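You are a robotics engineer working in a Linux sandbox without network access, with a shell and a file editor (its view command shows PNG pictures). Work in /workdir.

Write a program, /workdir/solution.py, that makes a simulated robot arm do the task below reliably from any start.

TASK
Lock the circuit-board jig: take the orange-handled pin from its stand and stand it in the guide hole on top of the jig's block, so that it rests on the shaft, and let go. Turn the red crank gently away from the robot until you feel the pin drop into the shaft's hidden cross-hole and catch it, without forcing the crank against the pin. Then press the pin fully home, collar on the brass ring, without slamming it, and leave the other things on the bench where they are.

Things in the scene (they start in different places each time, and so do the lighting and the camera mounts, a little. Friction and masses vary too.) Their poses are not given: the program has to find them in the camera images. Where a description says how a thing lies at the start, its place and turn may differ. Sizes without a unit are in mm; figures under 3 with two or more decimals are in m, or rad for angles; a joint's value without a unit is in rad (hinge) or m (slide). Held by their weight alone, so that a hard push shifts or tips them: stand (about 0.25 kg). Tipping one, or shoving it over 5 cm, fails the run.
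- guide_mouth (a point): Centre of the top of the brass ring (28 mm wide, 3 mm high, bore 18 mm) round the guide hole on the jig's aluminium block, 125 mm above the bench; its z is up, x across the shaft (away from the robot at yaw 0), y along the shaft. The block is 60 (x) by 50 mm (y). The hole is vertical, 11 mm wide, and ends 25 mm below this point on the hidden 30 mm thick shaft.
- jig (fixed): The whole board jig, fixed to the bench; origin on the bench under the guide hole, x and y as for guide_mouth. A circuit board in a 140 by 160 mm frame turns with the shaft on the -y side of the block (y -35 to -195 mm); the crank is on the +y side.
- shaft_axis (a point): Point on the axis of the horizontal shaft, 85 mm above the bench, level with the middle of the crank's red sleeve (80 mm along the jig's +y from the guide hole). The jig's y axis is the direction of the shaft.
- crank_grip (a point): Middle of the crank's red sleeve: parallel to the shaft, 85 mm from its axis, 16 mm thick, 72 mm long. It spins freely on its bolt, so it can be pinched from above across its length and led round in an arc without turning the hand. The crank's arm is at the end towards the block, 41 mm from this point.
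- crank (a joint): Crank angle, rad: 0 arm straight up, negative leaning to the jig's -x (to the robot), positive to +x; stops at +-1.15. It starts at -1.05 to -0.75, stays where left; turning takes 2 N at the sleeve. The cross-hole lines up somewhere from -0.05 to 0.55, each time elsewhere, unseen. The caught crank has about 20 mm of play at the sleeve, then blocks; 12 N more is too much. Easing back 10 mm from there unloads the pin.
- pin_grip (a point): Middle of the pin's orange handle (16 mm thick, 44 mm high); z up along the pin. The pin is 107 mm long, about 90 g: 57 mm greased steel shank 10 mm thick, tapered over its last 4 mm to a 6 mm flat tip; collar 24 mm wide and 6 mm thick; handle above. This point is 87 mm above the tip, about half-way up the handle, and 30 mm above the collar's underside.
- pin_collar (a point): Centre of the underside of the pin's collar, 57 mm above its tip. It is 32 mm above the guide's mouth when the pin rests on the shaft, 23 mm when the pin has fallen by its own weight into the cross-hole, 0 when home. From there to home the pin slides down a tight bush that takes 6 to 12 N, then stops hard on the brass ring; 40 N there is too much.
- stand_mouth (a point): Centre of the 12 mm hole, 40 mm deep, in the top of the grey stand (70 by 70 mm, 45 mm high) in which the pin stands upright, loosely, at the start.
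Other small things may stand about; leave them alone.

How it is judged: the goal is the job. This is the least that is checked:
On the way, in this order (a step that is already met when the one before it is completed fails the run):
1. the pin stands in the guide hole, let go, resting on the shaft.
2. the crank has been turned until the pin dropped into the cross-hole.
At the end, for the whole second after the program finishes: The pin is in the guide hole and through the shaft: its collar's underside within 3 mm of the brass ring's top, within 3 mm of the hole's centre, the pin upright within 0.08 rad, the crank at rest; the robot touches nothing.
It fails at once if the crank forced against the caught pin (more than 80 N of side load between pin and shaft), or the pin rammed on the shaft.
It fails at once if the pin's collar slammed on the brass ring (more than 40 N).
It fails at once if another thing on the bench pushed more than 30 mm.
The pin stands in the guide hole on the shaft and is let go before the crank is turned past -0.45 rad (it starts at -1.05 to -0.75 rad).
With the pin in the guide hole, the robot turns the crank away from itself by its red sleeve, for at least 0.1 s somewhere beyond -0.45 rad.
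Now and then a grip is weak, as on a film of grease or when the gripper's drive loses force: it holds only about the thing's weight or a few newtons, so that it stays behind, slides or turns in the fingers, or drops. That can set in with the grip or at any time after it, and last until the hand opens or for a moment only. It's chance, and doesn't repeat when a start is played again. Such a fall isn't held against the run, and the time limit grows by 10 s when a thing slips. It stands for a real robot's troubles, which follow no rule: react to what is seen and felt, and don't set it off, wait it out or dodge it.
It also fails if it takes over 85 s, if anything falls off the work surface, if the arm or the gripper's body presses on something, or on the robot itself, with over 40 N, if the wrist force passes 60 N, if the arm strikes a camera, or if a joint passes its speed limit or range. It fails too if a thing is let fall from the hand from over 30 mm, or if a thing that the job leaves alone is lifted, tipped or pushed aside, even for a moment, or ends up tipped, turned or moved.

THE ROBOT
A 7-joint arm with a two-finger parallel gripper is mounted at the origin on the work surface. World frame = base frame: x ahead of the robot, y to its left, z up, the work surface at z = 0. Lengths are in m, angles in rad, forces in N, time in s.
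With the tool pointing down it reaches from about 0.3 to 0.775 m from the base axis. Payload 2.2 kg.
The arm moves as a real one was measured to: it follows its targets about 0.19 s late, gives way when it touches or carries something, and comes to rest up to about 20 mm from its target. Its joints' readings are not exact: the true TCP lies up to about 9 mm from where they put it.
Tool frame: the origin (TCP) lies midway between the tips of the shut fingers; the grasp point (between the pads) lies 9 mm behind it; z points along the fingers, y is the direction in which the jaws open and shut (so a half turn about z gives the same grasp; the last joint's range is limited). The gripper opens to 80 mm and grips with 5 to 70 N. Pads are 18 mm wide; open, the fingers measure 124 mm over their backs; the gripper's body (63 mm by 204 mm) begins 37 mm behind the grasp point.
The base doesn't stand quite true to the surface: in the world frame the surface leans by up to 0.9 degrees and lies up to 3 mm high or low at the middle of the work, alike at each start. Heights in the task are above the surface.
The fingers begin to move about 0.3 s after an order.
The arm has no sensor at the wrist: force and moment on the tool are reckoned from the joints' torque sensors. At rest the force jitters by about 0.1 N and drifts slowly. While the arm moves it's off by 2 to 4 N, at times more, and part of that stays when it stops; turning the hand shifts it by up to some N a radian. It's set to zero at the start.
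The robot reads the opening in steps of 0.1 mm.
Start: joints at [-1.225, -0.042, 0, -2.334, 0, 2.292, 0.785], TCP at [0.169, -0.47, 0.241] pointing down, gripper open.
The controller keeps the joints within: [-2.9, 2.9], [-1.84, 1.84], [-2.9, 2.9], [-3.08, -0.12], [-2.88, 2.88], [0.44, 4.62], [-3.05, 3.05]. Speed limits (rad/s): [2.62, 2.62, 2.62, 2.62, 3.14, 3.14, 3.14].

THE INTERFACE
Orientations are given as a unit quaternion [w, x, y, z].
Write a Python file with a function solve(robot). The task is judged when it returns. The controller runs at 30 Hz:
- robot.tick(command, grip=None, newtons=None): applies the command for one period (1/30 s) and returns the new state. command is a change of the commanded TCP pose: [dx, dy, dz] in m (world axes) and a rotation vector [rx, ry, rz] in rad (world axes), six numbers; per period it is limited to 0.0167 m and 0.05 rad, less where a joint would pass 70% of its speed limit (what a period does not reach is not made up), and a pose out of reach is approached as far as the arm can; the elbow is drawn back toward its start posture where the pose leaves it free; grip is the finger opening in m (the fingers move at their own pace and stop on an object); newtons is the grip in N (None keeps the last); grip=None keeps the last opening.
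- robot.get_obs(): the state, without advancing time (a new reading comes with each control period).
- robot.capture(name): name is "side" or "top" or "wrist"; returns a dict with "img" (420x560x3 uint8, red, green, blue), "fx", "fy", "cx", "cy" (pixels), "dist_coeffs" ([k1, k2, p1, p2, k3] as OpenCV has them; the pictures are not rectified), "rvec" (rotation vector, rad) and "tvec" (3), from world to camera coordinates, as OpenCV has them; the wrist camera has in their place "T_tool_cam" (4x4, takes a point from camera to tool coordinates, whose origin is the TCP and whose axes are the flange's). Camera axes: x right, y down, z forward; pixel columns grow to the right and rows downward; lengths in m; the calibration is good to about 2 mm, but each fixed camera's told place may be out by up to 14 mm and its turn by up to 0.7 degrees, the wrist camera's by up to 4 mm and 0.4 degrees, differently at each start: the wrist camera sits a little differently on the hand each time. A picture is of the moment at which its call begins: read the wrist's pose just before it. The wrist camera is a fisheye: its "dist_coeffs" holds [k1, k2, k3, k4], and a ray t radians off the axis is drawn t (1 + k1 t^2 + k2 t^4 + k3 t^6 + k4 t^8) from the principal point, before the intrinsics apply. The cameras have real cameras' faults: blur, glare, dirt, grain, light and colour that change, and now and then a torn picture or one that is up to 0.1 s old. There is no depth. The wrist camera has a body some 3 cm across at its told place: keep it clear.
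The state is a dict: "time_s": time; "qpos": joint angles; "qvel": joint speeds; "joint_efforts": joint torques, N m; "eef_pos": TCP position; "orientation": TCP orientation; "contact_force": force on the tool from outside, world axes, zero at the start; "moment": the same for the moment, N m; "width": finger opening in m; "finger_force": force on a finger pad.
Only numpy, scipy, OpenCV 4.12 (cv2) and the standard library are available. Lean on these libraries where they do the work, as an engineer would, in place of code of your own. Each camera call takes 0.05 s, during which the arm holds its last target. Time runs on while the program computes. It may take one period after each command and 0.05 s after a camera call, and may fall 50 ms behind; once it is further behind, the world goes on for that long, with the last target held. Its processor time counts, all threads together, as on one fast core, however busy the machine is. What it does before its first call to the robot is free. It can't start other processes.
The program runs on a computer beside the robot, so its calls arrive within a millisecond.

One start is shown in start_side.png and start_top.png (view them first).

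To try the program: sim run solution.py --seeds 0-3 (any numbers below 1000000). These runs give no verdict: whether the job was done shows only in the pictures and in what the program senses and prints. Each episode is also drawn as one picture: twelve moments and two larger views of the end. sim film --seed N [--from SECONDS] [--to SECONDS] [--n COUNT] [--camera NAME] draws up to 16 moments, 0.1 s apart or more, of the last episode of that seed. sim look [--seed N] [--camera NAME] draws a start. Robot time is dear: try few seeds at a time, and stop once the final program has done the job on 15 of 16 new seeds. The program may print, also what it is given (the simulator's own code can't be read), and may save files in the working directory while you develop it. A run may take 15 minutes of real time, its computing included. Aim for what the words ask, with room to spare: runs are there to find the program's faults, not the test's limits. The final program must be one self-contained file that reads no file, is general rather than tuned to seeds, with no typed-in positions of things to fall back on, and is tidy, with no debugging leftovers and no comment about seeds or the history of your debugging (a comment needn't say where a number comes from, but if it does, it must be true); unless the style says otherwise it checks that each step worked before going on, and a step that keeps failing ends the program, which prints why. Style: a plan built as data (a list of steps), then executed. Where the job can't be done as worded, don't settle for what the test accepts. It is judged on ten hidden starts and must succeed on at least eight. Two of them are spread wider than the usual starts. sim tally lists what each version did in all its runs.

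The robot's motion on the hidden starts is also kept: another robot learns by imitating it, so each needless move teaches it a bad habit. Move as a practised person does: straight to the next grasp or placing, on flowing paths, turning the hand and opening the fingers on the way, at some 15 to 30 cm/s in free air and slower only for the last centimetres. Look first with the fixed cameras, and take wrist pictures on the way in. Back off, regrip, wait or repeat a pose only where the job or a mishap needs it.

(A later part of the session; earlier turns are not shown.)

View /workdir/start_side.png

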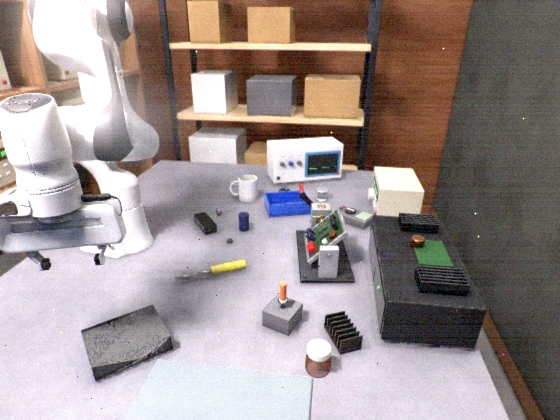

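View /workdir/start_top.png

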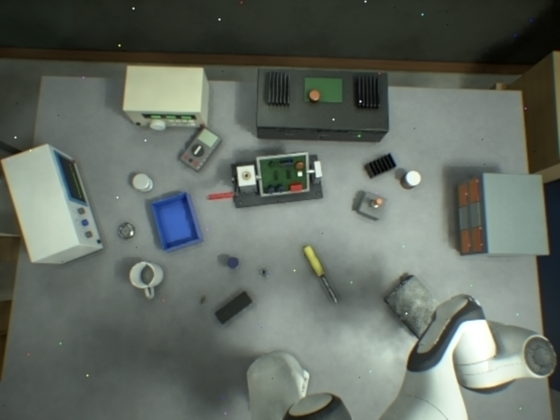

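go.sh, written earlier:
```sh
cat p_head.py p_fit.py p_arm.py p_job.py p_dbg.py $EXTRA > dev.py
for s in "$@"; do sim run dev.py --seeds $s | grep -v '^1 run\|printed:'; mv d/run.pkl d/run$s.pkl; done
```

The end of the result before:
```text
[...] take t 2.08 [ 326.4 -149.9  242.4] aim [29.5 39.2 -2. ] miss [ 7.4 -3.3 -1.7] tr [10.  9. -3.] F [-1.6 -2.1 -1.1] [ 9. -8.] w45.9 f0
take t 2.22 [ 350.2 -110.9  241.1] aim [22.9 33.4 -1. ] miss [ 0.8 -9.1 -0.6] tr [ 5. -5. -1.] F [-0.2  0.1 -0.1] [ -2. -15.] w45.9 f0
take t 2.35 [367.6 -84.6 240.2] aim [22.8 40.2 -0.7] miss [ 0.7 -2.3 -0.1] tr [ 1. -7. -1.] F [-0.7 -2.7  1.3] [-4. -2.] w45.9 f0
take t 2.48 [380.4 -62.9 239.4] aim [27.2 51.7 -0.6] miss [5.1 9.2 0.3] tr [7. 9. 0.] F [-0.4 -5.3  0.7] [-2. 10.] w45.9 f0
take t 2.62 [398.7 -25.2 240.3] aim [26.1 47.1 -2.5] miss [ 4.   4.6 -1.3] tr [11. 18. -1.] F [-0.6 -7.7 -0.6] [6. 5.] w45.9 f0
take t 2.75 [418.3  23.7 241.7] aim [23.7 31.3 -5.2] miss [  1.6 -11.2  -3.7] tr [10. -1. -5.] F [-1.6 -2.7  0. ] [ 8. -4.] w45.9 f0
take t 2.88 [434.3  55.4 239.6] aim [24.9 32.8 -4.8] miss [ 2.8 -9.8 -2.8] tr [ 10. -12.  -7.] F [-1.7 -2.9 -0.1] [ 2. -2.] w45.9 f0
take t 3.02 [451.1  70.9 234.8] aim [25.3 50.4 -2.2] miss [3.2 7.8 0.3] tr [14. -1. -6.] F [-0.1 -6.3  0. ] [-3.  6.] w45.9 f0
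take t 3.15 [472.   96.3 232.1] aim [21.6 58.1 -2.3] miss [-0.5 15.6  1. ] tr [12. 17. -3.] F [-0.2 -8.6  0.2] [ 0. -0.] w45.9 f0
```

```bash
cd /workdir; cp d/run5.pkl d/osc.pkl; cp d/run2.pkl d/first.pkl; cat > mdl.py <<'E'
import pickle,numpy as np
from scipy.spatial.transform import Rotation as Ro
from scipy.optimize import least_squares
np.set_printoptions(suppress=True,linewidth=200,precision=3)
DH=[(0,.333,0),(0,0,-1),(0,.316,1),(.0825,0,1),(-.0825,.384,-1),(0,0,1),(.088,0,1)]
MS=[2.93,2.94,2.24,2.62,2.33,1.82,1.5];CM=[[0,-.018,-.039],[0,-.074,.009],[.04,0,-.029],[-.046,.063,0],[0,.029,-.097],[.06,-.04,-.01],[0,0,.12]]
def kin(q):
    R=np.eye(3);p=np.zeros(3);Z=[];P=[];M=np.zeros((7,7))
    for i,((a,d,al),t) in enumerate(zip(DH,q)):
        c,s=1-abs(al),al
        p=p+R[:,0]*a;R=R@np.array([[1,0,0],[0,c,-s],[0,s,c]]);p=p+R[:,2]*d;c,s=np.cos(t),np.sin(t);R=R@np.array([[c,-s,0],[s,c,0],[0,0,1]]);Z.append(R[:,2]);P.append(p)
        z=np.array(Z);v=np.cross(z,p+R@CM[i]-np.array(P));M[:i+1,:i+1]+=MS[i]*v@v.T+.01*z@z.T
    p=p+R[:,2]*.2192
    return np.c_[np.cross(z,p-np.array(P)),z].T,p,R,M
Q0=np.array([-1.225,-0.042,0,-2.334,0,2.292,0.785])
def prep(L,t0,t1):
    t=np.array([o['time_s'] for c,r,o in L]);T=np.arange(t0,t1,.01);I=lambda X:np.array([np.interp(T,t,x) for x in np.array(X).T]).T
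    q=I([o['qpos'] for c,r,o in L]);K=[kin(x) for x in q]
    qc=L[0][2]['qpos'].copy();QC=[]
    for k,(c,r,o) in enumerate(L):
        ahead=L[min(k+6,len(L)-1)][2]['qpos']
        for _ in range(3):
            J,p,R,_=kin(qc);Ji=np.linalg.pinv(J);qc=qc+Ji@np.r_[c-p,Ro.from_matrix(r@R.T).as_rotvec()]+(np.eye(7)-Ji@J)@(ahead-qc)
        QC.append(qc)
    return T,q,np.array([k[0] for k in K]),np.array([k[3] for k in K]),t-1/60,np.array(QC)
def unpack(x):
    e=np.exp(x);return e[...,:7],e[...,7:14],e[...,14:21],e[...,21:25],e[...,25],e[...,26]
X0=np.log(np.r_[40,30,50,25,35,25,10,4,6,5,5,3,2,1,[.6]*4,.4,.3,.2,400,15,37,2,.15,.06])
def adv(x,q,v,qc,J,M,h=.01):
    kq,kd,f,kx,arm,_=unpack(x);E=np.eye(7)
    A,B=J[:3].T@J[:3],J[3:].T@J[3:];s=lambda a:a[...,None,None]
    K=kq[...,None]*E+s(kx[...,0])*A+s(kx[...,1])*B;D=kd[...,None]*E+s(kx[...,2])*A+s(kx[...,3])*B;M=M+s(arm)*E
    rhs=M@v[...,None]+h*K@(qc-q)[...,None];w=v
    for _ in range(3): w=np.linalg.solve(M+h*D+h*(f/np.sqrt(w*w+.003**2))[...,None]*E,rhs)[...,0]
    return q+h*w,w
if __name__=='__main__':
    ex=[(p,Ro.from_quat(q,scalar_first=True).as_matrix(),o) for p,q,o in pickle.load(open('d/ex.pkl','rb'))[0]]
    L=pickle.load(open('d/osc.pkl','rb'))[0]
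    osc=[(l[2],Ro.from_euler('ZX',[L[min(k+5,len(L)-1)][3]['due'][3],np.pi]).as_matrix(),l[3]) for k,l in enumerate(L)]
    S=[prep(ex,.55,23),prep(osc,.6,2.9)]
    def res(X):
        out=[]
        for n,(T,qm,J,M,tc,QC) in enumerate(S):
            qc=np.stack([np.interp(T[:,None]-np.exp(X[:,26]),tc,c) for c in QC.T],-1);q=np.tile(qm[0],(len(X),1));v=0*q
            for k in range(len(T)-1):
                q,v=adv(X,q,v,qc[k],J[k],M[k])
                if k%3==0: out.append((q-qm[k+1])@J[k].T*np.r_[[1e3]*3,[150*(n==0)]*3])
        return np.hstack(out+[(X-X0)*4])
    def jac(x): r=res(np.vstack([x,x+.01*np.eye(len(x))]));return (r[1:]-r[0]).T/.01
    r=least_squares(lambda x:res(x[None])[0],X0,jac,max_nfev=25);print(unpack(r.x));f=r.fun[:-27].reshape(-1,6);print(f[:740].std(0),f[750:].std(0));np.save('d/mdl.npy',r.x)
E
time python3 mdl.py
```

```text
(array([47.761, 23.788, 63.105, 13.411, 76.84 , 25.16 , 45.915]), array([5.284, 4.356, 5.309, 3.779, 3.264, 3.208, 0.553]), array([ 0.996,  0.855,  0.719,  0.71 ,  1.616,  0.728, 40.346]), array([308.652,   0.236,  38.329,   0.29 ]), array(0.048), array(0.056))
[1.081 1.15  0.956 1.209 1.158 7.273] [2.374 1.521 1.785 0.    0.    0.   ]

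real	0m9.878s
user	0m16.462s
sys	0m0.056s
```

```bash
cd /workdir; python3 - <<'E'
s=open('p_arm.py').read()
s=s.replace('''    def add(self, view''','''    def doubt(self):
        """How far from the present estimate to search."""
        return 0.036 if len(self.sightings) < 3 else 0.016

    def add(self, view''')
s=s.replace('''        self.trim += 4.5 * dt * miss
''','''        self.trim += self.KI * dt * miss
''').replace('''        self.miss += 0.6 * (miss - self.miss)
        extra = self.trim + 1.3 * self.miss
''','''        extra = self.trim + self.KP * miss + self.KD * (miss - self.miss) / dt
        self.miss = miss
''').replace('''    FREE, LEVEL''','''    KP, KI, KD = 0.5, 3.0, 0.1
    FREE, LEVEL''')
open('p_arm.py','w').write(s)
E
cat > tune.py <<'E'
import os;os.environ['OMP_NUM_THREADS']=os.environ['OPENBLAS_NUM_THREADS']='1'
from mdl import *
exec(''.join(open(f).read() for f in('p_head.py','p_fit.py','p_arm.py','p_dbg.py')))
X=np.load('d/mdl.npy');X[20]=np.log(.3);X[6]=np.log(20);X[13]=np.log(3)
SH=pickle.load(open('d/cap0.pkl','rb'))['wrist'][0]
class Fake:
    def __init__(s,dl): s.q=Q0.copy();s.v=0*Q0;s.qc=Q0.copy();s.t=0;s.H=[(0,s.qc)];s.dl=dl
    def get_obs(s):
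        J,p,R,M=kin(s.q);return dict(time_s=s.t,eef_pos=p,orientation=Ro.from_matrix(R).as_quat(scalar_first=True),width=0,finger_force=0,contact_force=np.zeros(3))
    def run(s,T,n):
        J,p,R,M=kin(s.q);t,Q=map(np.array,zip(*s.H[-8:]))
        for _ in range(n):
            s.q,s.v=adv(X,s.q,s.v,np.array([np.interp(s.t-s.dl,t,c) for c in Q.T]),J,M,T/n);s.t+=T/n
    def tick(s,c,*a):
        J=kin(s.qc)[0];Ji=np.linalg.pinv(J);d=Ji@c+(np.eye(7)-Ji@J)@(Q0-s.qc)*.012
        J=kin(s.qc+d/2)[0];s.qc=s.qc+d+np.linalg.pinv(J)@(c-J@d);s.H.append((s.t+1/60,s.qc));s.run(DT,3);return s.get_obs()
    def capture(s,n): s.H.append((s.t+.033,s.qc));s.run(.05,5);return SH
def trial(g):
    Arm.KP,Arm.KI,Arm.KD,Arm.LAG,Arm.INERTIA=g;out=[]
    for dl,P,m in((.056,[.56,-.25,.085],[.47,.06,.215]),(.075,[.5,.38,.085],[.6,.05,.215])):
        LOG.clear();SHOTS.clear();a=Arm(Fake(dl));P=np.array(P);m=np.array(m);E=[];w=lambda _:a.look()
        def rec(g,n,v=0):
            for i in range(n): a.step(a.aim-v*DT*UP); i>5 and E.append(np.linalg.norm((a.pos-g)[:2 if v else 3]))
        a.glide(lambda:[P+.17*UP,P+.06*UP,P],1.5,watch=w,end_speed=.02);rec(P,18)
        a.glide(lambda:[P+.1*UP,P+.185*UP,m+.055*UP,m],watch=w,start_speed=.04);rec(m,18,.035)
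        c=m+[-.06,.08,-.085];a.glide(lambda:[m+[0,.05,-.03],c+.05*UP,c+.02*UP,c],end_speed=.02);rec(c,18)
        ms=np.array([l[3]['due'][:3]-l[3]['eef_pos'] for l in LOG])
        out+=[np.mean(E),np.max(E),np.sqrt((ms**2).sum(1).mean())]
    return g,(np.array(out)*1e3).round(1)
if __name__=='__main__':
    import itertools,multiprocessing as mp
    G=[(*k,*l) for k in[(0,2,0),(0,3,0),(.3,2,.05),(.3,3,.1),(.6,3,.1),(.6,4.5,.1),(.6,3,.16),(1,4.5,.16),(1,3,.2)] for l in[(.19,.014),(.21,.02),(.24,.02),(.24,.027)]]
    for r in mp.Pool(4).map(trial,G):print(*r)
E
time python3 tune.py
```

```text
(0, 2, 0, 0.19, 0.014) [3.5 5.3 5.7 3.2 6.3 7.2]
(0, 2, 0, 0.21, 0.02) [3.2 4.4 5.3 3.8 5.8 6.3]
(0, 2, 0, 0.24, 0.02) [3.9 6.9 6.2 4.1 7.5 6.8]
(0, 2, 0, 0.24, 0.027) [3.2 5.6 6.4 3.6 5.7 6.7]
(0, 3, 0, 0.19, 0.014) [2.8 5.6 5.6 2.7 6.8 7.1]
(0, 3, 0, 0.21, 0.02) [3.  5.6 5.3 3.  6.9 6.4]
(0, 3, 0, 0.24, 0.02) [3.1 5.6 6.1 3.1 6.2 7. ]
(0, 3, 0, 0.24, 0.027) [3.  4.9 6.3 3.6 6.4 6.8]
(0.3, 2, 0.05, 0.19, 0.014) [2.5 3.8 4.5 2.9 5.2 5.8]
(0.3, 2, 0.05, 0.21, 0.02) [2.4 3.4 4.1 2.7 4.5 4.9]
(0.3, 2, 0.05, 0.24, 0.02) [3.2 5.9 4.7 3.1 5.4 5.2]
(0.3, 2, 0.05, 0.24, 0.027) [2.7 4.7 4.8 2.7 4.1 5.1]
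(0.3, 3, 0.1, 0.19, 0.014) [2.4 4.  4.2 1.9 5.  5.1]
(0.3, 3, 0.1, 0.21, 0.02) [2.3 3.4 3.8 2.3 4.5 4.4]
(0.3, 3, 0.1, 0.24, 0.02) [3.  5.1 4.4 3.2 5.4 4.8]
(0.3, 3, 0.1, 0.24, 0.027) [2.4 3.5 4.4 2.8 3.8 4.7]
(0.6, 3, 0.1, 0.19, 0.014) [1.7 3.1 3.7 1.4 4.  4.6]
(0.6, 3, 0.1, 0.21, 0.02) [1.7 2.9 3.4 1.6 3.8 3.9]
(0.6, 3, 0.1, 0.24, 0.02) [2.4 4.5 3.8 2.4 4.5 4.2]
(0.6, 3, 0.1, 0.24, 0.027) [1.9 3.5 3.9 2.1 3.1 4.1]
(0.6, 4.5, 0.1, 0.19, 0.014) [1.3 2.4 3.5 1.3 2.4 4.4]
(0.6, 4.5, 0.1, 0.21, 0.02) [1.3 3.  3.3 1.2 2.4 3.8]
(0.6, 4.5, 0.1, 0.24, 0.02) [1.7 3.2 3.6 1.4 2.6 4.2]
(0.6, 4.5, 0.1, 0.24, 0.027) [1.6 2.7 3.7 1.4 3.2 4. ]
(0.6, 3, 0.16, 0.19, 0.014) [2.1 3.7 4.2 2.8 7.2 5.1]
(0.6, 3, 0.16, 0.21, 0.02) [2.2 5.  4.1 2.  6.5 4.3]
(0.6, 3, 0.16, 0.24, 0.02) [3.  4.4 4.3 2.7 4.9 4.4]
(0.6, 3, 0.16, 0.24, 0.027) [2.5 5.3 4.1 2.2 4.8 4.2]
(1, 4.5, 0.16, 0.19, 0.014) [2.5 8.  3.7 3.  7.5 5.2]
(1, 4.5, 0.16, 0.21, 0.02) [1.5 3.6 2.9 2.1 6.4 3.9]
(1, 4.5, 0.16, 0.24, 0.02) [2.5 5.8 4.  2.2 4.6 4.2]
(1, 4.5, 0.16, 0.24, 0.027) [1.7 3.4 3.3 1.9 4.6 4.1]
(1, 3, 0.2, 0.19, 0.014) [3.3 8.9 5.  4.  8.3 6.6]
(1, 3, 0.2, 0.21, 0.02) [3.5 8.1 4.9 2.8 7.1 6. ]
(1, 3, 0.2, 0.24, 0.02) [3.3 7.2 4.2 3.1 6.4 6. ]
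(1, 3, 0.2, 0.24, 0.027) [ 3.7 12.1  5.   4.3  8.8  6.4]

real	0m13.334s
user	0m49.954s
sys	0m0.215s
```

```bash
cd /workdir; python3 - <<'E'
s=open('p_arm.py').read()
s=s.replace("0.5, 3.0, 0.1","0.6, 4.5, 0.09").replace("0.19, 0.014 ","0.20, 0.018 ")
a=s.index("        miss = np.r_[limited(trimmed");b=s.index("        shift = limited(self.aim + extra")
s=s[:a]+'''        miss = np.r_[limited(self.due[:3] - self.pos, 0.012),
                     limited(turn_between(self.R, hand_pose(*self.due[3:])), 0.03)]
        active = block_diag(trimmed, np.eye(3) * trimmed.max())
        self.trim += self.KI * dt * active @ miss
        self.trim = np.r_[limited(self.trim[:3], 0.022), limited(self.trim[3:], 0.07)]
        extra = self.trim + active @ (self.KP * miss + self.KD * (miss - self.miss) / dt)
        self.miss = miss
'''+s[b:]
open('p_arm.py','w').write(s)
s=open('p_head.py').read().replace("from scipy.optimize","from scipy.linalg import block_diag\nfrom scipy.optimize");open('p_head.py','w').write(s)
E
bash go.sh 5; python3 sh.py 5; python3 lg.py 5 4 take carry stand turn press
```

```text
seed 5: ran (21.04 s, 0.41 s of it while the program computed)
  peaks (forces smoothed over 0.04 s; joint_speed as a share of its limit): {'wrist_N': 4.08, 'joint_speed': 0.54}
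    cands [(0.162, [0.549, 0.261]), (0.04, [0.582, 0.438]), (0.035, [0.24, -0.57])]
    FAIL 6.9 carry the pin the grip weakened with the pin still in its stand
    entry [ 2.3  1.8 -4. ] depth 29.1 off [  5.3   6.7 -22.2] [-1.8 -0.   4.3] hold [-15.6  -2.4  17.3] [-0.085 -0.008 -0.996]
    FAIL 16.0 take the crank the grip on the crank's sleeve is not firm
    FAIL 17.9 take the crank the grip on the crank's sleeve is not firm
    FAIL 19.7 take the crank the grip on the crank's sleeve is not firm
seed 5 drawn, picture: /workdir/pics/film_26_5.png
0 take the pin 3.19 v0.32 [478. 125. 233.] | handl [556.7 280.7  56.4] 0.96
1 take the pin 3.44 v0.26 [510. 181. 225.] | handl [554.8 264.2  83.3] 0.83
2 take the pin 3.69 v0.24 [538. 241. 214.] | handl [553.9 261.2  83.3] 0.71
3 take the pin 3.94 v0.21 [554. 260. 177.] | handl [549.7 259.1  76.6] 0.92
4 take the pin 4.19 v0.16 [556. 263. 128.] | handl [549.8 259.5  79. ] 0.90
5 take the pin 4.44 v0.09 [556. 263. 104.] | handl [546.9 258.4  78.1] 0.83
6 take the pin 4.69 v0.05 [554. 262.  88.] | handl [548.6 259.7  81.6] 0.73
7 take the pin 5.51 v0.00 [552. 261.  75.] | held [-5.5 -1.2  6.3] [ 0.007 -0.01 ] 0.51
8 carry the pin 5.66 v0.00 [552. 262.  75.] | held [ -1.4   0.6 -18.1] [ 0.031 -0.04 ] 0.50
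9 carry the pin 5.91 v0.06 [554. 262.  81.] | held [ -4.8   0.  -11. ] [-0.002 -0.027] 0.51
10 take the pin 7.03 v0.00 [546. 258.  76.] | handl [549.  260.7  80.6] 0.62
11 take the pin 7.74 v0.00 [551. 261.  76.] | held [-13.1  -4.2  16.1] [-0.011  0.01 ] 0.52
12 carry the pin 7.89 v0.00 [551. 261.  76.] | held [-7.1 -0.6 -4.8] [ 0.038 -0.02 ] 0.50
13 carry the pin 8.14 v0.04 [554. 262.  79.] | held [-12.3  -3.6  14.6] [0.02  0.048] 0.54
14 carry the pin 8.39 v0.11 [555. 263. 100.] | held [-10.1  -2.6   9.5] [-0.033 -0.036] 0.47
15 carry the pin 8.64 v0.12 [554. 262. 131.] | held [  1.2   0.2 -12.7] [ 0.006 -0.007] 0.62
16 carry the pin 8.89 v0.19 [552. 261. 169.] | held [  2.6   0.7 -12.6] [-0.005 -0.001] 0.74
17 carry the pin 9.14 v0.28 [551. 260. 224.] | held [  1.5   0.3 -11.7] [-0.009 -0.008] 0.67
18 carry the pin 9.39 v0.23 [549. 243. 258.] | held [  4.9   1.  -17.3] [ 0.003 -0.009] 0.60
19 carry the pin 9.64 v0.32 [538. 186. 264.] | held [  3.1   1.1 -13.2] [0.026 0.004] 0.50 | block [530.5 140.7 134.3] 0.86 | sleev [465.1 222.7 125.7] 0.88
20 carry the pin 9.89 v0.14 [521. 148. 252.] | held [-10.6  -1.1   9.8] [-0.055 -0.003] 0.62 | block [529.9 135.7 122.2] 0.97 | sleev [462.3 224.  117.8] 0.81
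21 carry the pin 10.14 v0.04 [520. 138. 236.] | held [-15.3  -2.1  17.2] [-0.085 -0.006] 0.70 | block [529.7 136.1 122.1] 0.94 | sleev [462.9 224.5 120.2] 0.88
22 stand the pin in the guide 10.47 v0.04 [526. 139. 237.] | held [-16.2  -2.5  18.1] [-0.108 -0.019] 0.68 | block [529.5 135.3 121.7] 0.94 | sleev [464.  224.4 123.1] 0.94
23 stand the pin in the guide 10.72 v0.03 [532. 143. 231.] | held [-15.   -2.6  17.1] [-0.066 -0.02 ] 0.61 | block [529.6 135.4 121.5] 0.86 | sleev [463.6 224.1 123.2] 0.92
24 stand the pin in the guide 10.97 v0.01 [533. 144. 230.] | held [-14.9  -2.5  16.7] [-0.077 -0.02 ] 0.64 | block [529.4 135.2 121.1] 0.91 | sleev [462.3 224.4 121. ] 0.82
25 stand the pin in the guide 11.22 v0.04 [534. 146. 222.] | held [-15.5  -2.6  17.4] [-0.083 -0.026] 0.61 | block [529.2 134.8 120.4] 0.89 | sleev [463.2 224.3 123. ] 0.82
26 stand the pin in the guide 11.47 v0.03 [534. 146. 215.] | held [-11.8  -1.7  10.6] [-0.077 -0.009] 0.64 | block [529.6 136.  121.6] 0.93 | sleev [462.9 224.6 122.9] 0.88
27 stand the pin in the guide 11.72 v0.04 [535. 146. 207.] | held [-11.9  -1.5  10.2] [-0.085 -0.011] 0.61 | block [529.6 136.5 121.2] 0.87 | sleev [461.7 224.8 121.2] 0.78
28 stand the pin in the guide 11.97 v0.04 [535. 147. 198.] | held [-13.8  -2.7  14.7] [-0.075 -0.016] 0.51 | block [529.5 136.6 121.3] 0.94 | sleev [461.1 224.1 121.3] 0.77
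29 stand the pin in the guide 12.09 v0.01 [536. 147. 197.] | held [-15.6  -2.4  17.3] [-0.085 -0.008] 0.60
take t 0.59 [ 169.3 -469.9  237.3] aim [3.4 6.5 0.1] miss [3.4 6.5 0.1] tr [0. 0. 0.] F [-0.   0.  -0.1] [-3.  7.] w80.5 f0
take t 0.72 [ 171.3 -468.   236.3] aim [18.3 37.2  1.8] miss [ 4.6 10.8  1.3] tr [ 7. 18.  1.] F [-1.8 -2.7 -0. ] [-2.  6.] w80.5 f0
take t 0.86 [ 188.4 -444.   232.3] aim [15.1 39.9  6.3] miss [-3.5  4.3  5.7] tr [-2. 10.  8.] F [ 0.1 -3.1 -0.1] [-9. 16.] w80.5 f0
take t 0.99 [ 207.7 -413.7  235.9] aim [10.8 38.5  3.1] miss [-9.9 -1.5  2.4] tr [-9. 10.  4.] F [ 2.9 -0.2  0.6] [-10.   5.] w71.3 f0
take t 1.12 [ 215.1 -385.1  240.6] aim [20.3 42.4 -1. ] miss [-2.4 -1.2 -1.7] tr [-0. 12.  2.] F [-1.6 -3.3  2.2] [-5.  1.] w58.2 f0
take t 1.26 [ 231.3 -351.4  240.8] aim [21.3 41.9 -0.8] miss [-2.2 -3.3 -1.4] tr [-7.  8.  4.] F [ 0.  -2.2 -0.8] [-6. -0.] w47.4 f0
take t 1.39 [ 250.1 -317.1  240.9] aim [19.7 40.7 -0.5] miss [-4.  -4.8 -1. ] tr [-10.   5.   3.] F [ 0.6 -2.3 -0.5] [-4. -2.] w46.1 f0
take t 1.52 [ 263.  -286.7  241.2] aim [24.  43.4 -0.6] miss [ 0.4 -1.9 -1. ] tr [-5.  7.  2.] F [-0.5 -2.6  0.1] [ 0. -5.] w45.9 f0
take t 1.66 [ 280.9 -253.7  241.4] aim [23.4 43.6 -0.6] miss [-0.1 -1.6 -0.9] tr [-9.  4.  2.] F [-0.1 -2.5 -0.4] [ 5. -8.] w45.9 f0
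take t 1.79 [ 299. -220.  241.] aim [22.5 43.1 -0.2] miss [-0.9 -2.  -0.3] tr [-9.  3.  2.] F [-1.9 -2.1  0.5] [  7. -12.] w45.9 f0
take t 1.93 [ 314.6 -188.3  240.7] aim [24.1 44.6 -0. ] miss [ 0.7 -0.5  0. ] tr [-7.  4.  2.] F [-1.  -2.6  0.5] [ 11. -10.] w45.9 f0
take t 2.06 [ 331.3 -155.   240.7] aim [24.7 44.3 -0.2] miss [ 1.3 -0.7  0.1] tr [-7.  2.  2.] F [ 0.3 -3.9 -1.2] [10. -9.] w45.9 f0
take t 2.19 [ 345.5 -120.4  240.1] aim [27.6 42.9  0. ] miss [ 4.2 -2.1  0.5] tr [-2.  0.  3.] F [-1.8 -2.4 -0.7] [ 9. -9.] w45.9 f0
take t 2.33 [360.4 -88.6 241.8] aim [29.9 44.3 -2.3] miss [ 6.5 -0.8 -1.6] tr [ 2.  2. -0.] F [-0.4 -3.2  0.6] [ 12. -11.] w45.9 f0
take t 2.46 [378.6 -56.1 242.9] aim [29.  44.9 -4.2] miss [ 5.6 -0.1 -3.2] tr [ 3.  1. -2.] F [-1.7 -3.6  1.4] [11. -7.] w45.9 f0
take t 2.59 [396.5 -22.7 241.1] aim [28.3 44.6 -3.3] miss [ 4.9 -0.4 -2. ] tr [ 6.  0. -2.] F [-2.  -4.9  0.5] [3. 1.] w45.9 f0
take t 2.73 [414.8  10.7 239.7] aim [27.2 44.4 -3.3] miss [ 3.8 -0.6 -1.6] tr [ 8. -0. -3.] F [-2.1 -5.7 -0.2] [-4. 11.] w45.9 f0
take t 2.86 [433.1  42.6 238.6] aim [26.1 45.6 -3.9] miss [ 2.7  0.5 -1.7] tr [ 9.  2. -4.] F [-1.6 -4.3  0.3] [-7.  7.] w45.9 f0
take t 2.99 [451.1  76.  236.4] aim [25.3 45.3 -3.8] miss [ 1.9  0.3 -1. ] tr [10.  1. -4.] F [ 0.8 -4.9  0. ] [-6.  7.] w45.9 f0
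take t 3.12 [468.8 108.1 234. ] aim [24.8 46.3 -4.3] miss [ 1.4  1.3 -0.7] tr [11.  3. -5.] F [-1.4 -5.2  0.4] [-4.  2.] w45.9 f0
take t 3.31 [493.7 152.6 230. ] aim [21.3 42.9 -5.4] miss [-0.9  0.3 -0.3] tr [ 9.  1. -5.] F [-0.5 -4.8  1.2] [2. 6.] w45.9 f0
take t 3.44 [510.1 180.6 225.1] aim [21.9 47.5 -6.9] miss [-1.   3.5  0.8] tr [10.  7. -4.] F [-0.5 -7.3 -1.5] [8. 5.] w45.9 f0
take t 3.62 [530.8 227.6 218.2] aim [ 20.4  32.  -16.1] miss [-0.1 -2.9 -0.8] tr [11. -1. -6.] F [-1.  -5.8  0.8] [ 6. 10.] w45.9 f0
take t 3.81 [550.2 257.3 201. ] aim [  3.7   5.2 -34.6] miss [-2.5 -3.2 -0.3] tr [ 5. -2. -5.] F [-0.2 -5.8  0.3] [2. 6.] w45.9 f0
take t 3.94 [554.3 260.4 176.6] aim [  0.1   1.9 -37.7] miss [-1.1  1.9  1.4] tr [ 9.  4. -4.] F [-1.6 -6.   1.3] [-17.  -1.] w45.9 f0
take t 4.12 [558.2 261.8 138.2] aim [ -4.    0.1 -23. ] miss [-3.1  2.2  6.1] tr [3. 3. 3.] F [ 0.5 -6.1  0.3] [-13.   0.] w45.9 f0
take t 4.31 [558.2 263.4 115.5] aim [ -4.5  -1.8 -16.6] miss [-3.6 -0.7  1.8] tr [-1.  2.  1.] F [-0.8 -6.3 -0.1] [-8. -2.] w45.9 f0
take t 4.44 [556.3 262.6 104.5] aim [ -2.9  -1.2 -14.6] miss [-2.2 -0.7 -1.1] tr [ 2.  2. -0.] F [ 0.4 -5.3  2.1] [-7. -3.] w45.9 f0
take t 4.62 [554.7 262.1  91.3] aim [-2.  -1.  -8.9] miss [-1.2 -0.7 -0.7] tr [-1.  1.  1.] F [ 1.3 -5.9  2.3] [ 1. -1.] w45.9 f0
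take t 4.81 [553.5 261.1  83.7] aim [-1.5 -0.1 -6.7] miss [-0.7  0.1 -1.2] tr [-1.  2. -0.] F [ 1.6 -6.3  1.3] [ 1. -5.] w45.9 f0
take t 4.94 [552.8 260.9  79.6] aim [-0.9  0.1 -3.5] miss [-0.5  0.1 -1. ] tr [-1.  2. -1.] F [ 0.3 -5.9  1.3] [ 4. -5.] w45.9 f0
take t 5.08 [552.1 260.4  76.4] aim [-0.3  0.6 -0.3] miss [-0.2  0.6  0.1] tr [-1.  3.  0.] F [ 0.4 -4.6  1.4] [ 3. -6.] w45.9 f0
take t 5.21 [552.3 261.1  75.9] aim [-0.4 -0.1  0.3] miss [-0.4 -0.1  0. ] tr [-1.  2. -1.] F [ 0.3 -4.6  2.2] [ 4. -3.] w42.6 f0
take t 5.34 [551.8 261.4  75.4] aim [ 0.  -0.4  0.7] miss [ 0.  -0.4  0.5] tr [-1.  2. -0.] F [ 0.9 -4.9  1.7] [ 2. -3.] w30.2 f0
take t 5.47 [551.7 261.6  75.1] aim [ 0.2 -0.6  1. ] miss [ 0.2 -0.6  0.9] tr [-1.  2. -0.] F [ 1.2 -5.2  1.2] [ 1. -2.] w17.0 f0
carry  5.66 [552.  261.7  75. ] aim [-0.2 -0.7  8.7] miss [-0.2 -0.7  2.1] tr [-1.  1.  2.] F [ 0.8 -6.5  2.2] [2. 0.] w15.0 f45
carry  5.84 [552.8 262.2  77.4] aim [-0.9 -1.2 17. ] miss [-0.9 -1.2  5.8] tr [-2. -0.  9.] F [ 0.8 -6.6 -0.1] [3. 5.] w15.8 f3
carry  6.03 [555.4 262.6  91.1] aim [-3.5 -1.6  4.4] miss [-3.5 -1.6  1.9] tr [-6. -1.  7.] F [ 0.4 -3.8 -0.1] [10.  7.] w15.8 f3
carry  6.16 [554.8 262.7  99.2] aim [ -2.9  -1.7 -12.8] miss [-2.9 -1.7 -4.7] tr [-7. -3.  1.] F [ 1.3 -5.2  1.1] [11.  5.] w15.8 f3
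carry  6.29 [550.4 260.   94. ] aim [  1.4   1.  -14.3] miss [ 1.4  1.  -3.9] tr [-3.  1.  3.] F [ 0.9 -5.7 -0.4] [ 1. -3.] w15.8 f3
carry  6.42 [548.  258.4  86.9] aim [  3.9   2.6 -11.9] miss [ 3.9  2.6 -3.4] tr [-2.  1.  0.] F [ 0.4 -4.   0.7] [-8. -7.] w15.8 f3
carry  6.56 [547.9 258.3  80.5] aim [ 4.   2.7 -5.6] miss [ 4.   2.7 -2.4] tr [-4. -0.  2.] F [ 1.  -4.4  1.3] [-7. -6.] w15.8 f3
carry  6.69 [546.5 257.5  76.7] aim [ 5.4  3.5 -1.7] miss [ 5.4  3.5 -1.2] tr [-4. -0.  2.] F [ 1.6 -5.9  0.5] [-13.  -9.] w15.8 f3
carry  6.83 [546.3 257.4  76.3] aim [ 5.6  3.6 -1.3] miss [ 5.6  3.6 -1.7] tr [-4. -0.  2.] F [ 1.7 -5.9  0.5] [-14.  -9.] w19.3 f0
take t 6.96 [546.1 257.7  76.1] aim [ 5.6  3.2 -0.8] miss [ 5.8  3.3 -1.5] tr [0. 2. 1.] F [ 1.5 -5.6  0.4] [-14.  -9.] w31.5 f0
take t 7.14 [548.  259.2  76.8] aim [ 3.2  1.7 -1. ] miss [ 3.5  1.8 -1.5] tr [ 1.  2. -1.] F [ 1.2 -6.4 -0.1] [-5. -3.] w45.2 f0
take t 7.28 [548.3 259.4  76.8] aim [ 2.9  1.5 -0.9] miss [ 3.   1.5 -1.1] tr [ 4.  4. -1.] F [ 0.4 -7.1 -0.1] [-4. -3.] w45.9 f0
take t 7.41 [549.3 259.9  76.7] aim [ 1.9  1.  -0.9] miss [ 1.9  1.  -0.9] tr [ 5.  4. -1.] F [ 0.4 -7.  -0.7] [-1. -1.] w44.9 f0
take t 7.54 [550.3 260.4  76.3] aim [ 0.8  0.5 -0.5] miss [ 0.8  0.5 -0.5] tr [ 5.  5. -2.] F [ 0.2 -6.3 -0.5] [-0. -0.] w33.6 f0
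take t 7.67 [550.8 260.7  75.8] aim [0.4 0.2 0.1] miss [0.4 0.2 0.1] tr [ 6.  5. -1.] F [ 0.1 -6.7 -0.7] [-0. -0.] w20.3 f0
carry  7.86 [551.2 261.   75.7] aim [-0.1 -0.1  5.7] miss [-0.1 -0.1  0.6] tr [ 5.  5. -1.] F [-0.4 -6.7 -0.8] [0. 0.] w15.0 f45
carry  8.04 [552.3 261.6  76.6] aim [-1.1 -0.7 15.1] miss [-1.1 -0.7  4.8] tr [4. 4. 5.] F [-0.9 -6.7 -2.2] [2. 2.] w15.0 f45
carry  8.22 [555.3 262.7  84. ] aim [-4.1 -1.9 21. ] miss [-4.1 -1.9  7.5] tr [-1.  2. 11.] F [-1.  -6.3 -2.3] [10.  6.] w15.0 f45
carry  8.36 [555.2 262.7  96.5] aim [-4.  -1.8 22.5] miss [-4.  -1.8  4.8] tr [-1.  1. 11.] F [ 0.5 -5.7 -1.4] [7. 4.] w15.0 f45
carry  8.54 [555.5 263.  119.1] aim [-4.3 -2.1 22.7] miss [-4.3 -2.1 -0.6] tr [-6. -1.  9.] F [ 0.8 -4.  -0.7] [8. 3.] w15.0 f45
carry  8.72 [553.2 261.7 141.7] aim [-2.  -0.8 30.6] miss [-2.  -0.8  0.3] tr [-6. -0. 12.] F [ 0.1 -5.4 -1.5] [ 0. -1.] w15.0 f45
carry  8.86 [552.2 261.  162.9] aim [-1.  -0.1 39.9] miss [-1.  -0.1  1.1] tr [-7. -1. 13.] F [-1.  -6.5 -1.3] [ 1. -2.] w15.0 f45
carry  9.04 [550.9 260.  202.5] aim [-0.3 -1.7 35.8] miss [ 0.3  0.7 -2.3] tr [-6.  0.  8.] F [-0.8 -4.2 -1. ] [-1. -3.] w15.0 f45
carry  9.22 [548.8 257.4 239. ] aim [ -2.9 -18.1  19.8] miss [ 1.2 -1.6 -4.5] tr [-5. -3.  5.] F [ 1.  -4.3 -0. ] [ 0. -1.] w15.0 f45
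carry  9.36 [548.6 247.3 255.6] aim [-10.  -37.5  10.4] miss [-1.8 -3.9 -3.2] tr [-9. -6.  5.] F [ 1.1 -4.5  1.7] [ 2. -0.] w15.0 f45
carry  9.54 [545.4 210.7 264.2] aim [-16.8 -41.   -2.9] miss [-6.2  1.3  0.1] tr [-14.   0.   7.] F [ 2.2 -6.5 -0.5] [-6.  3.] w15.0 f45
carry  9.72 [530.  168.9 261.6] aim [ -6.3 -24.  -14. ] miss [-0.3  5.4 -0.4] tr [-10.   4.   4.] F [ 2.4 -5.8 -0.6] [-20.  -3.] w15.0 f45
carry  9.86 [522.2 150.6 254.2] aim [  3.6 -12.7 -18. ] miss [ 3.6  2.9 -1.7] tr [-9.  2.  2.] F [ 1.7 -6.5  0.4] [-10.   0.] w15.0 f45
carry  10.04 [518.3 139.6 239.1] aim [10.1 -0.7 -3.5] miss [ 7.  -0.5  0.4] tr [-2.  1.  5.] F [ 2.4 -7.  -2.4] [-9.  0.] w14.8 f70
carry  10.28 [521.7 138.2 236. ] aim [ 8.4  2.9 -0.7] miss [ 6.7 -0.  -1.1] tr [1. 1. 3.] F [ 3.1 -6.5 -2.7] [-0.  2.] w14.8 f70
stand  10.41 [523.5 138.7 237. ] aim [ 8.   4.9 -2.8] miss [ 6.3  1.5 -2.3] tr [7. 4. 1.] F [ 2.6 -7.  -2. ] [2. 3.] w14.8 f70
stand  10.59 [529.9 141.2 234.7] aim [ 1.6  2.4 -2.2] miss [ 1.5  1.8 -0.8] tr [6. 5. 1.] F [ 2.9 -6.2 -2.5] [2. 4.] w14.8 f70
stand  10.72 [531.7 142.8 231.2] aim [-0.2  0.8 -0.1] miss [-0.   0.9  1.8] tr [7. 5. 4.] F [ 3.2 -6.9 -1.7] [-2.  3.] w14.8 f70
stand  10.91 [532.5 143.4 230.6] aim [-1.3  0.6 -5.1] miss [-1.   0.5 -0. ] tr [6. 5. 1.] F [ 2.1 -6.9 -0.3] [-1.  3.] w14.8 f70
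stand  11.09 [533.  145.  227.1] aim [-1.9 -0.9 -7.4] miss [-1.8 -1.  -1.3] tr [4. 4. 2.] F [ 2.8 -6.4 -0.7] [-1.  3.] w14.8 f70
stand  11.22 [533.7 145.6 222.2] aim [-2.6 -1.5 -6.6] miss [-2.6 -1.5 -0.6] tr [3. 3. 2.] F [ 3.5 -6.9 -1.2] [-2.  3.] w14.8 f70
stand  11.41 [534.1 145.7 216.9] aim [-3.  -1.6 -7.7] miss [-3.  -1.6 -1.1] tr [5. 4. 2.] F [ 3.4 -6.  -1.6] [-2.  3.] w14.8 f70
stand  11.59 [535.  146.1 211.3] aim [-3.9 -2.  -8.5] miss [-3.9 -2.  -1.8] tr [5. 4. 2.] F [ 3.1 -5.3 -1.4] [-2.  4.] w14.8 f70
stand  11.72 [535.3 146.3 206.6] aim [-4.2 -2.2 -8.5] miss [-4.2 -2.2 -1.9] tr [5. 4. 2.] F [ 1.9 -5.5 -0.5] [-2.  4.] w14.8 f70
stand  11.91 [535.3 146.5 199.9] aim [-4.1 -2.3 -8.2] miss [-4.1 -2.3 -1.5] tr [5. 4. 2.] F [ 0.9 -6.4 -1.4] [-3.  4.] w14.8 f70
stand  12.09 [536.1 146.9 196.6] aim [-5.  -2.8 -0.1] miss [-5.  -2.8 -4.3] tr [5. 4. 2.] F [ 1.1 -6.2  2. ] [1. 5.] w14.8 f70
stand  12.28 [536.2 146.9 196.5] aim [-5.1 -2.8 -0. ] miss [-5.1 -2.8 -3.2] tr [5. 4. 2.] F [ 1.2 -6.4  2.1] [2. 5.] w14.8 f70
stand  12.41 [536.2 146.9 196.5] aim [-5.1 -2.8 -0. ] miss [-5.1 -2.8 -1.4] tr [5. 4. 2.] F [ 1.1 -6.4  2. ] [2. 5.] w14.8 f70
stand  12.54 [536.2 147.  196.5] aim [-5.1 -2.9 -0. ] miss [-5.1 -2.9 -0.3] tr [5. 4. 2.] F [ 1.4 -6.1  0.1] [2. 5.] w21.0 f0
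take t 12.68 [536.1 147.2 196.5] aim [-4.7  1.3 -0. ] miss [-5.  -2.8  0. ] tr [0. 2. 2.] F [ 1.1 -6.4  0.1] [2. 5.] w33.8 f0
take t 12.81 [535.7 148.6 196.5] aim [-5.1 14.3  0. ] miss [-4.5 -0.4  0.1] tr [-2.  3.  2.] F [ 0.7 -7.   1. ] [2. 4.] w44.6 f0
take t 12.94 [533.1 157.6 196.5] aim [-11.4  27.9   0. ] miss [-3.2  1.4  0.1] tr [-3.  4.  2.] F [ 2.6 -7.9  0.3] [3. 2.] w45.9 f0
take t 13.07 [526.1 179.1 196.3] aim [-27.2  25.8   0.2] miss [-3.2 -2.4  0.2] tr [-6. -1.  2.] F [ 2.8 -6.8  0.1] [2. 1.] w45.9 f0
take t 13.21 [509.7 202.6 193.1] aim [-33.5  14.5  -2.7] miss [-3.  -6.9  2.7] tr [-8. -6.  6.] F [ 3.7 -6.5 -0.4] [-7. -2.] w45.9 f0
take t 13.34 [486.8 216.4 189.4] aim [-20.7   6.  -14.5] miss [ 0.3 -5.6  1.7] tr [-5. -7.  5.] F [ 3.1 -7.2 -0.2] [-6. -4.] w45.9 f0
take t 13.47 [469.6 220.2 182.7] aim [ -4.7   2.8 -27.8] miss [ 3.1 -0.5 -3.1] tr [-3. -4. -0.] F [ 1.1 -6.7  0.3] [-0. -3.] w45.9 f0
take t 13.61 [462.2 219.  167.2] aim [  2.7   4.1 -27.1] miss [ 3.6  4.3 -3.9] tr [-2. -0. -1.] F [ 1.3 -6.7  0.5] [ 5. -1.] w45.9 f0
take t 13.74 [460.3 218.8 149.5] aim [  4.6   4.3 -19.9] miss [ 3.6  5.2 -2.2] tr [ 0.  1. -0.] F [ 1.8 -7.7 -0.8] [ 1. -1.] w45.9 f0
take t 13.88 [461.1 220.  134.5] aim [  3.8   3.1 -12.4] miss [ 2.8  3.7 -0.2] tr [ 1.  2. -0.] F [ 2.8 -7.1 -0.2] [ 2. -0.] w45.9 f0
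take t 14.01 [460.3 220.6 123.8] aim [ 4.6  2.5 -7.2] miss [4.1 2.8 1.1] tr [5. 4. 1.] F [ 2.2 -6.6  2. ] [-3. -1.] w45.9 f0
take t 14.14 [462.4 221.9 118.6] aim [ 2.5  1.2 -5.9] miss [ 2.4  1.3 -0.3] tr [ 4.  4. -1.] F [ 1.4 -6.9  1.7] [1. 1.] w45.9 f0
take t 14.28 [463.4 222.6 114.6] aim [ 1.6  0.5 -3.6] miss [ 1.6  0.5 -0.7] tr [ 6.  4. -1.] F [ 2.2 -6.5  0.9] [-1. -0.] w45.9 f0
take t 14.41 [464.4 223.2 111.3] aim [ 0.5 -0.1 -0.3] miss [ 0.5 -0.1  0.3] tr [ 5.  4. -0.] F [ 1.5 -6.4  0.1] [0. 0.] w45.9 f0
take t 14.54 [465.2 223.4 110.5] aim [-0.3 -0.3  0.5] miss [-0.3 -0.3  0.2] tr [ 5.  4. -1.] F [ 1.2 -6.5  0.2] [ 0. -0.] w45.9 f0
take t 14.68 [465.7 223.5 110.8] aim [-0.8 -0.4  0.2] miss [-0.8 -0.4 -0.1] tr [ 5.  4. -1.] F [ 1.  -6.2 -0.3] [ 1. -0.] w36.7 f0
take t 14.81 [465.7 223.5 110.8] aim [-0.8 -0.4  0.2] miss [-0.8 -0.4  0. ] tr [ 5.  4. -1.] F [ 0.8 -6.3 -0. ] [ 1. -1.] w23.6 f0
take t 14.94 [465.8 223.4 110.8] aim [-0.9 -0.3  0.2] miss [-0.9 -0.3  0.1] tr [ 5.  4. -1.] F [ 0.6 -6.1 -0. ] [ 2. -1.] w10.4 f0
take t 15.07 [466.  223.2 109.7] aim [-1.1 -0.1  1.3] miss [-1.1 -0.1  1.3] tr [ 5.  4. -1.] F [ 0.5 -6.2  0.4] [ 1. -2.] w1.0 f0
take t 15.21 [466.  223.3 109.7] aim [-1.1 -0.2  1.3] miss [-1.1 -0.2  1.3] tr [ 5.  4. -1.] F [ 0.2 -6.   0.2] [ 2. -2.] w0.4 f0
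take t 15.34 [466.  223.4 109.6] aim [-1.1 -0.3  1.3] miss [-1.1 -0.3  1.3] tr [ 5.  4. -1.] F [ 0.4 -5.9  0.3] [ 2. -3.] w0.4 f0
take t 15.47 [466.  223.3 109.6] aim [-1.1 -0.2  1.3] miss [-1.1 -0.2  1.3] tr [ 5.  4. -1.] F [ 0.2 -6.   0.4] [ 2. -3.] w0.4 f0
take t 15.61 [466.1 223.2 109.6] aim [-1.2 -0.1  1.3] miss [-1.2 -0.1  1.3] tr [ 5.  4. -1.] F [ 0.2 -6.   0.2] [ 2. -3.] w0.4 f0
take t 15.74 [466.1 223.2 109.6] aim [-1.2 -0.1  1.4] miss [-1.2 -0.1  1.4] tr [ 5.  4. -1.] F [ 0.2 -6.   0. ] [ 2. -4.] w0.4 f0
take t 15.88 [466.1 223.1 109.6] aim [-1.2 -0.1  1.4] miss [-1.2 -0.1  1.4] tr [ 5.  4. -1.] F [ 0.3 -5.8  0.3] [ 3. -4.] w9.6 f0
take t 16.01 [466.1 223.1 109.6] aim [-1.2 -0.   1.4] miss [-1.2 -0.   1.4] tr [ 5.  4. -1.] F [ 0.2 -5.9  0.1] [ 3. -5.] w22.8 f0
take t 16.14 [466.1 223.1 109.6] aim [-1.2  0.   1.4] miss [-1.2  0.   1.4] tr [4. 4. 1.] F [ 0.  -5.9  0.3] [ 3. -5.] w36.1 f0
take t 16.27 [466.1 223.1 109.6] aim [-1.2  0.   1.4] miss [-1.2  0.   1.4] tr [3. 4. 2.] F [ 0.1 -6.1  0.1] [ 3. -5.] w45.2 f0
take t 16.41 [466.1 223.1 109.6] aim [-1.2  0.   1.4] miss [-1.2  0.   1.4] tr [2. 4. 2.] F [-0.  -6.   0.2] [ 3. -5.] w44.8 f0
take t 16.54 [466.1 223.1 109.6] aim [-1.2 -0.1  1.4] miss [-1.2 -0.1  1.4] tr [2. 4. 3.] F [ 0.5 -6.2  0.4] [ 2. -4.] w33.6 f0
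take t 16.68 [466.1 223.2 109.6] aim [-1.1 -0.1  1.4] miss [-1.1 -0.1  1.4] tr [1. 4. 4.] F [ 0.4 -5.6  0.2] [ 2. -3.] w20.3 f0
take t 16.81 [466.  223.3 109.6] aim [-1.1 -0.2  1.4] miss [-1.1 -0.2  1.4] tr [2. 4. 3.] F [ 0.4 -6.4  0.7] [ 1. -2.] w7.1 f0
take t 16.94 [466.  223.3 109.6] aim [-1.1 -0.2  1.4] miss [-1.1 -0.2  1.4] tr [2. 4. 3.] F [ 0.1 -5.9  0.7] [ 1. -2.] w0.4 f0
take t 17.07 [466.  223.3 109.6] aim [-1.1 -0.2  1.4] miss [-1.1 -0.2  1.4] tr [2. 4. 3.] F [ 0.2 -6.1  0.6] [ 1. -2.] w0.4 f0
take t 17.21 [465.9 223.5 109.6] aim [-1.  -0.4  1.4] miss [-1.  -0.4  1.4] tr [2. 4. 3.] F [ 0.2 -5.9  0.6] [ 1. -2.] w0.4 f0
take t 17.34 [465.9 223.6 109.6] aim [-0.9 -0.5  1.4] miss [-0.9 -0.5  1.4] tr [2. 4. 3.] F [ 0.3 -5.7  0.6] [ 1. -2.] w0.4 f0
take t 17.48 [465.8 223.7 109.6] aim [-0.9 -0.6  1.4] miss [-0.9 -0.6  1.4] tr [2. 4. 3.] F [ 0.1 -5.9  0.5] [ 1. -2.] w0.4 f0
take t 17.61 [465.8 223.7 109.6] aim [-0.9 -0.6  1.4] miss [-0.9 -0.6  1.4] tr [2. 4. 3.] F [ 0.3 -5.9  0.4] [ 1. -2.] w0.4 f0
take t 17.74 [465.8 223.7 109.6] aim [-0.9 -0.6  1.4] miss [-0.9 -0.6  1.4] tr [2. 4. 3.] F [ 0.1 -6.   0.2] [ 1. -2.] w9.6 f0
take t 17.88 [465.8 223.7 109.6] aim [-0.9 -0.6  1.4] miss [-0.9 -0.6  1.4] tr [2. 4. 3.] F [ 0.1 -6.   0.4] [ 1. -2.] w22.8 f0
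take t 18.01 [465.8 223.7 109.6] aim [-0.9 -0.6  1.4] miss [-0.9 -0.6  1.4] tr [1. 3. 5.] F [ 0.2 -6.   0.4] [ 1. -2.] w36.1 f0
take t 18.14 [465.8 223.8 109.6] aim [-0.9 -0.7  1.4] miss [-0.9 -0.7  1.4] tr [0. 3. 6.] F [ 0.2 -6.2  0.4] [ 1. -1.] w45.2 f0
take t 18.27 [465.9 223.8 109.9] aim [-1.  -0.7  1.1] miss [-1.  -0.7  1.1] tr [-1.  2.  6.] F [-0.  -6.1  0.4] [ 1. -1.] w44.8 f0
take t 18.41 [466.1 223.9 110.5] aim [-1.2 -0.9  0.5] miss [-1.2 -0.9  0.5] tr [-1.  2.  6.] F [-0.  -6.   0.4] [ 2. -0.] w33.6 f0
take t 18.54 [466.2 224.  110.8] aim [-1.3 -0.9  0.1] miss [-1.3 -0.9  0.1] tr [-2.  1.  6.] F [ 0.2 -5.9  0.2] [3. 1.] w20.3 f0
take t 18.68 [466.3 224.1 110.9] aim [-1.4 -1.   0.1] miss [-1.4 -1.   0.1] tr [-1.  2.  6.] F [ 1.6 -5.9 -1.5] [3. 1.] w7.1 f1
take t 18.81 [466.2 224.  110.8] aim [-1.3 -0.9  0.2] miss [-1.3 -0.9  0.2] tr [-1.  2.  6.] F [ 0.9 -5.8 -2.6] [2. 1.] w0.4 f1
take t 18.94 [466.2 224.  110.8] aim [-1.3 -0.9  0.2] miss [-1.3 -0.9  0.2] tr [-1.  2.  6.] F [ 0.8 -5.8 -2.6] [2. 1.] w0.4 f1
take t 19.07 [466.2 224.  110.8] aim [-1.3 -0.9  0.2] miss [-1.3 -0.9  0.2] tr [-1.  2.  6.] F [ 0.6 -5.9 -2.5] [2. 1.] w0.4 f1
take t 19.21 [466.2 224.  110.8] aim [-1.3 -0.9  0.2] miss [-1.3 -0.9  0.2] tr [-1.  2.  6.] F [ 0.5 -5.7 -2.5] [2. 1.] w0.4 f1
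take t 19.34 [466.2 224.  110.8] aim [-1.3 -0.9  0.2] miss [-1.3 -0.9  0.2] tr [-1.  2.  6.] F [ 0.5 -6.1 -2.6] [2. 1.] w0.4 f1
take t 19.48 [466.2 224.1 110.8] aim [-1.3 -1.   0.2] miss [-1.3 -1.   0.2] tr [-1.  2.  6.] F [ 0.1 -6.3 -1.5] [2. 1.] w1.6 f1
take t 19.61 [466.2 224.1 110.9] aim [-1.3 -1.   0.1] miss [-1.3 -1.   0.1] tr [-1.  2.  6.] F [ 0.7 -6.3  0.7] [3. 1.] w13.0 f0
take t 19.74 [466.3 224.  111. ] aim [-1.4 -0.9 -0. ] miss [-1.4 -0.9 -0. ] tr [-1.  2.  6.] F [ 1.  -6.1  0.9] [3. 1.] w26.1 f0
```

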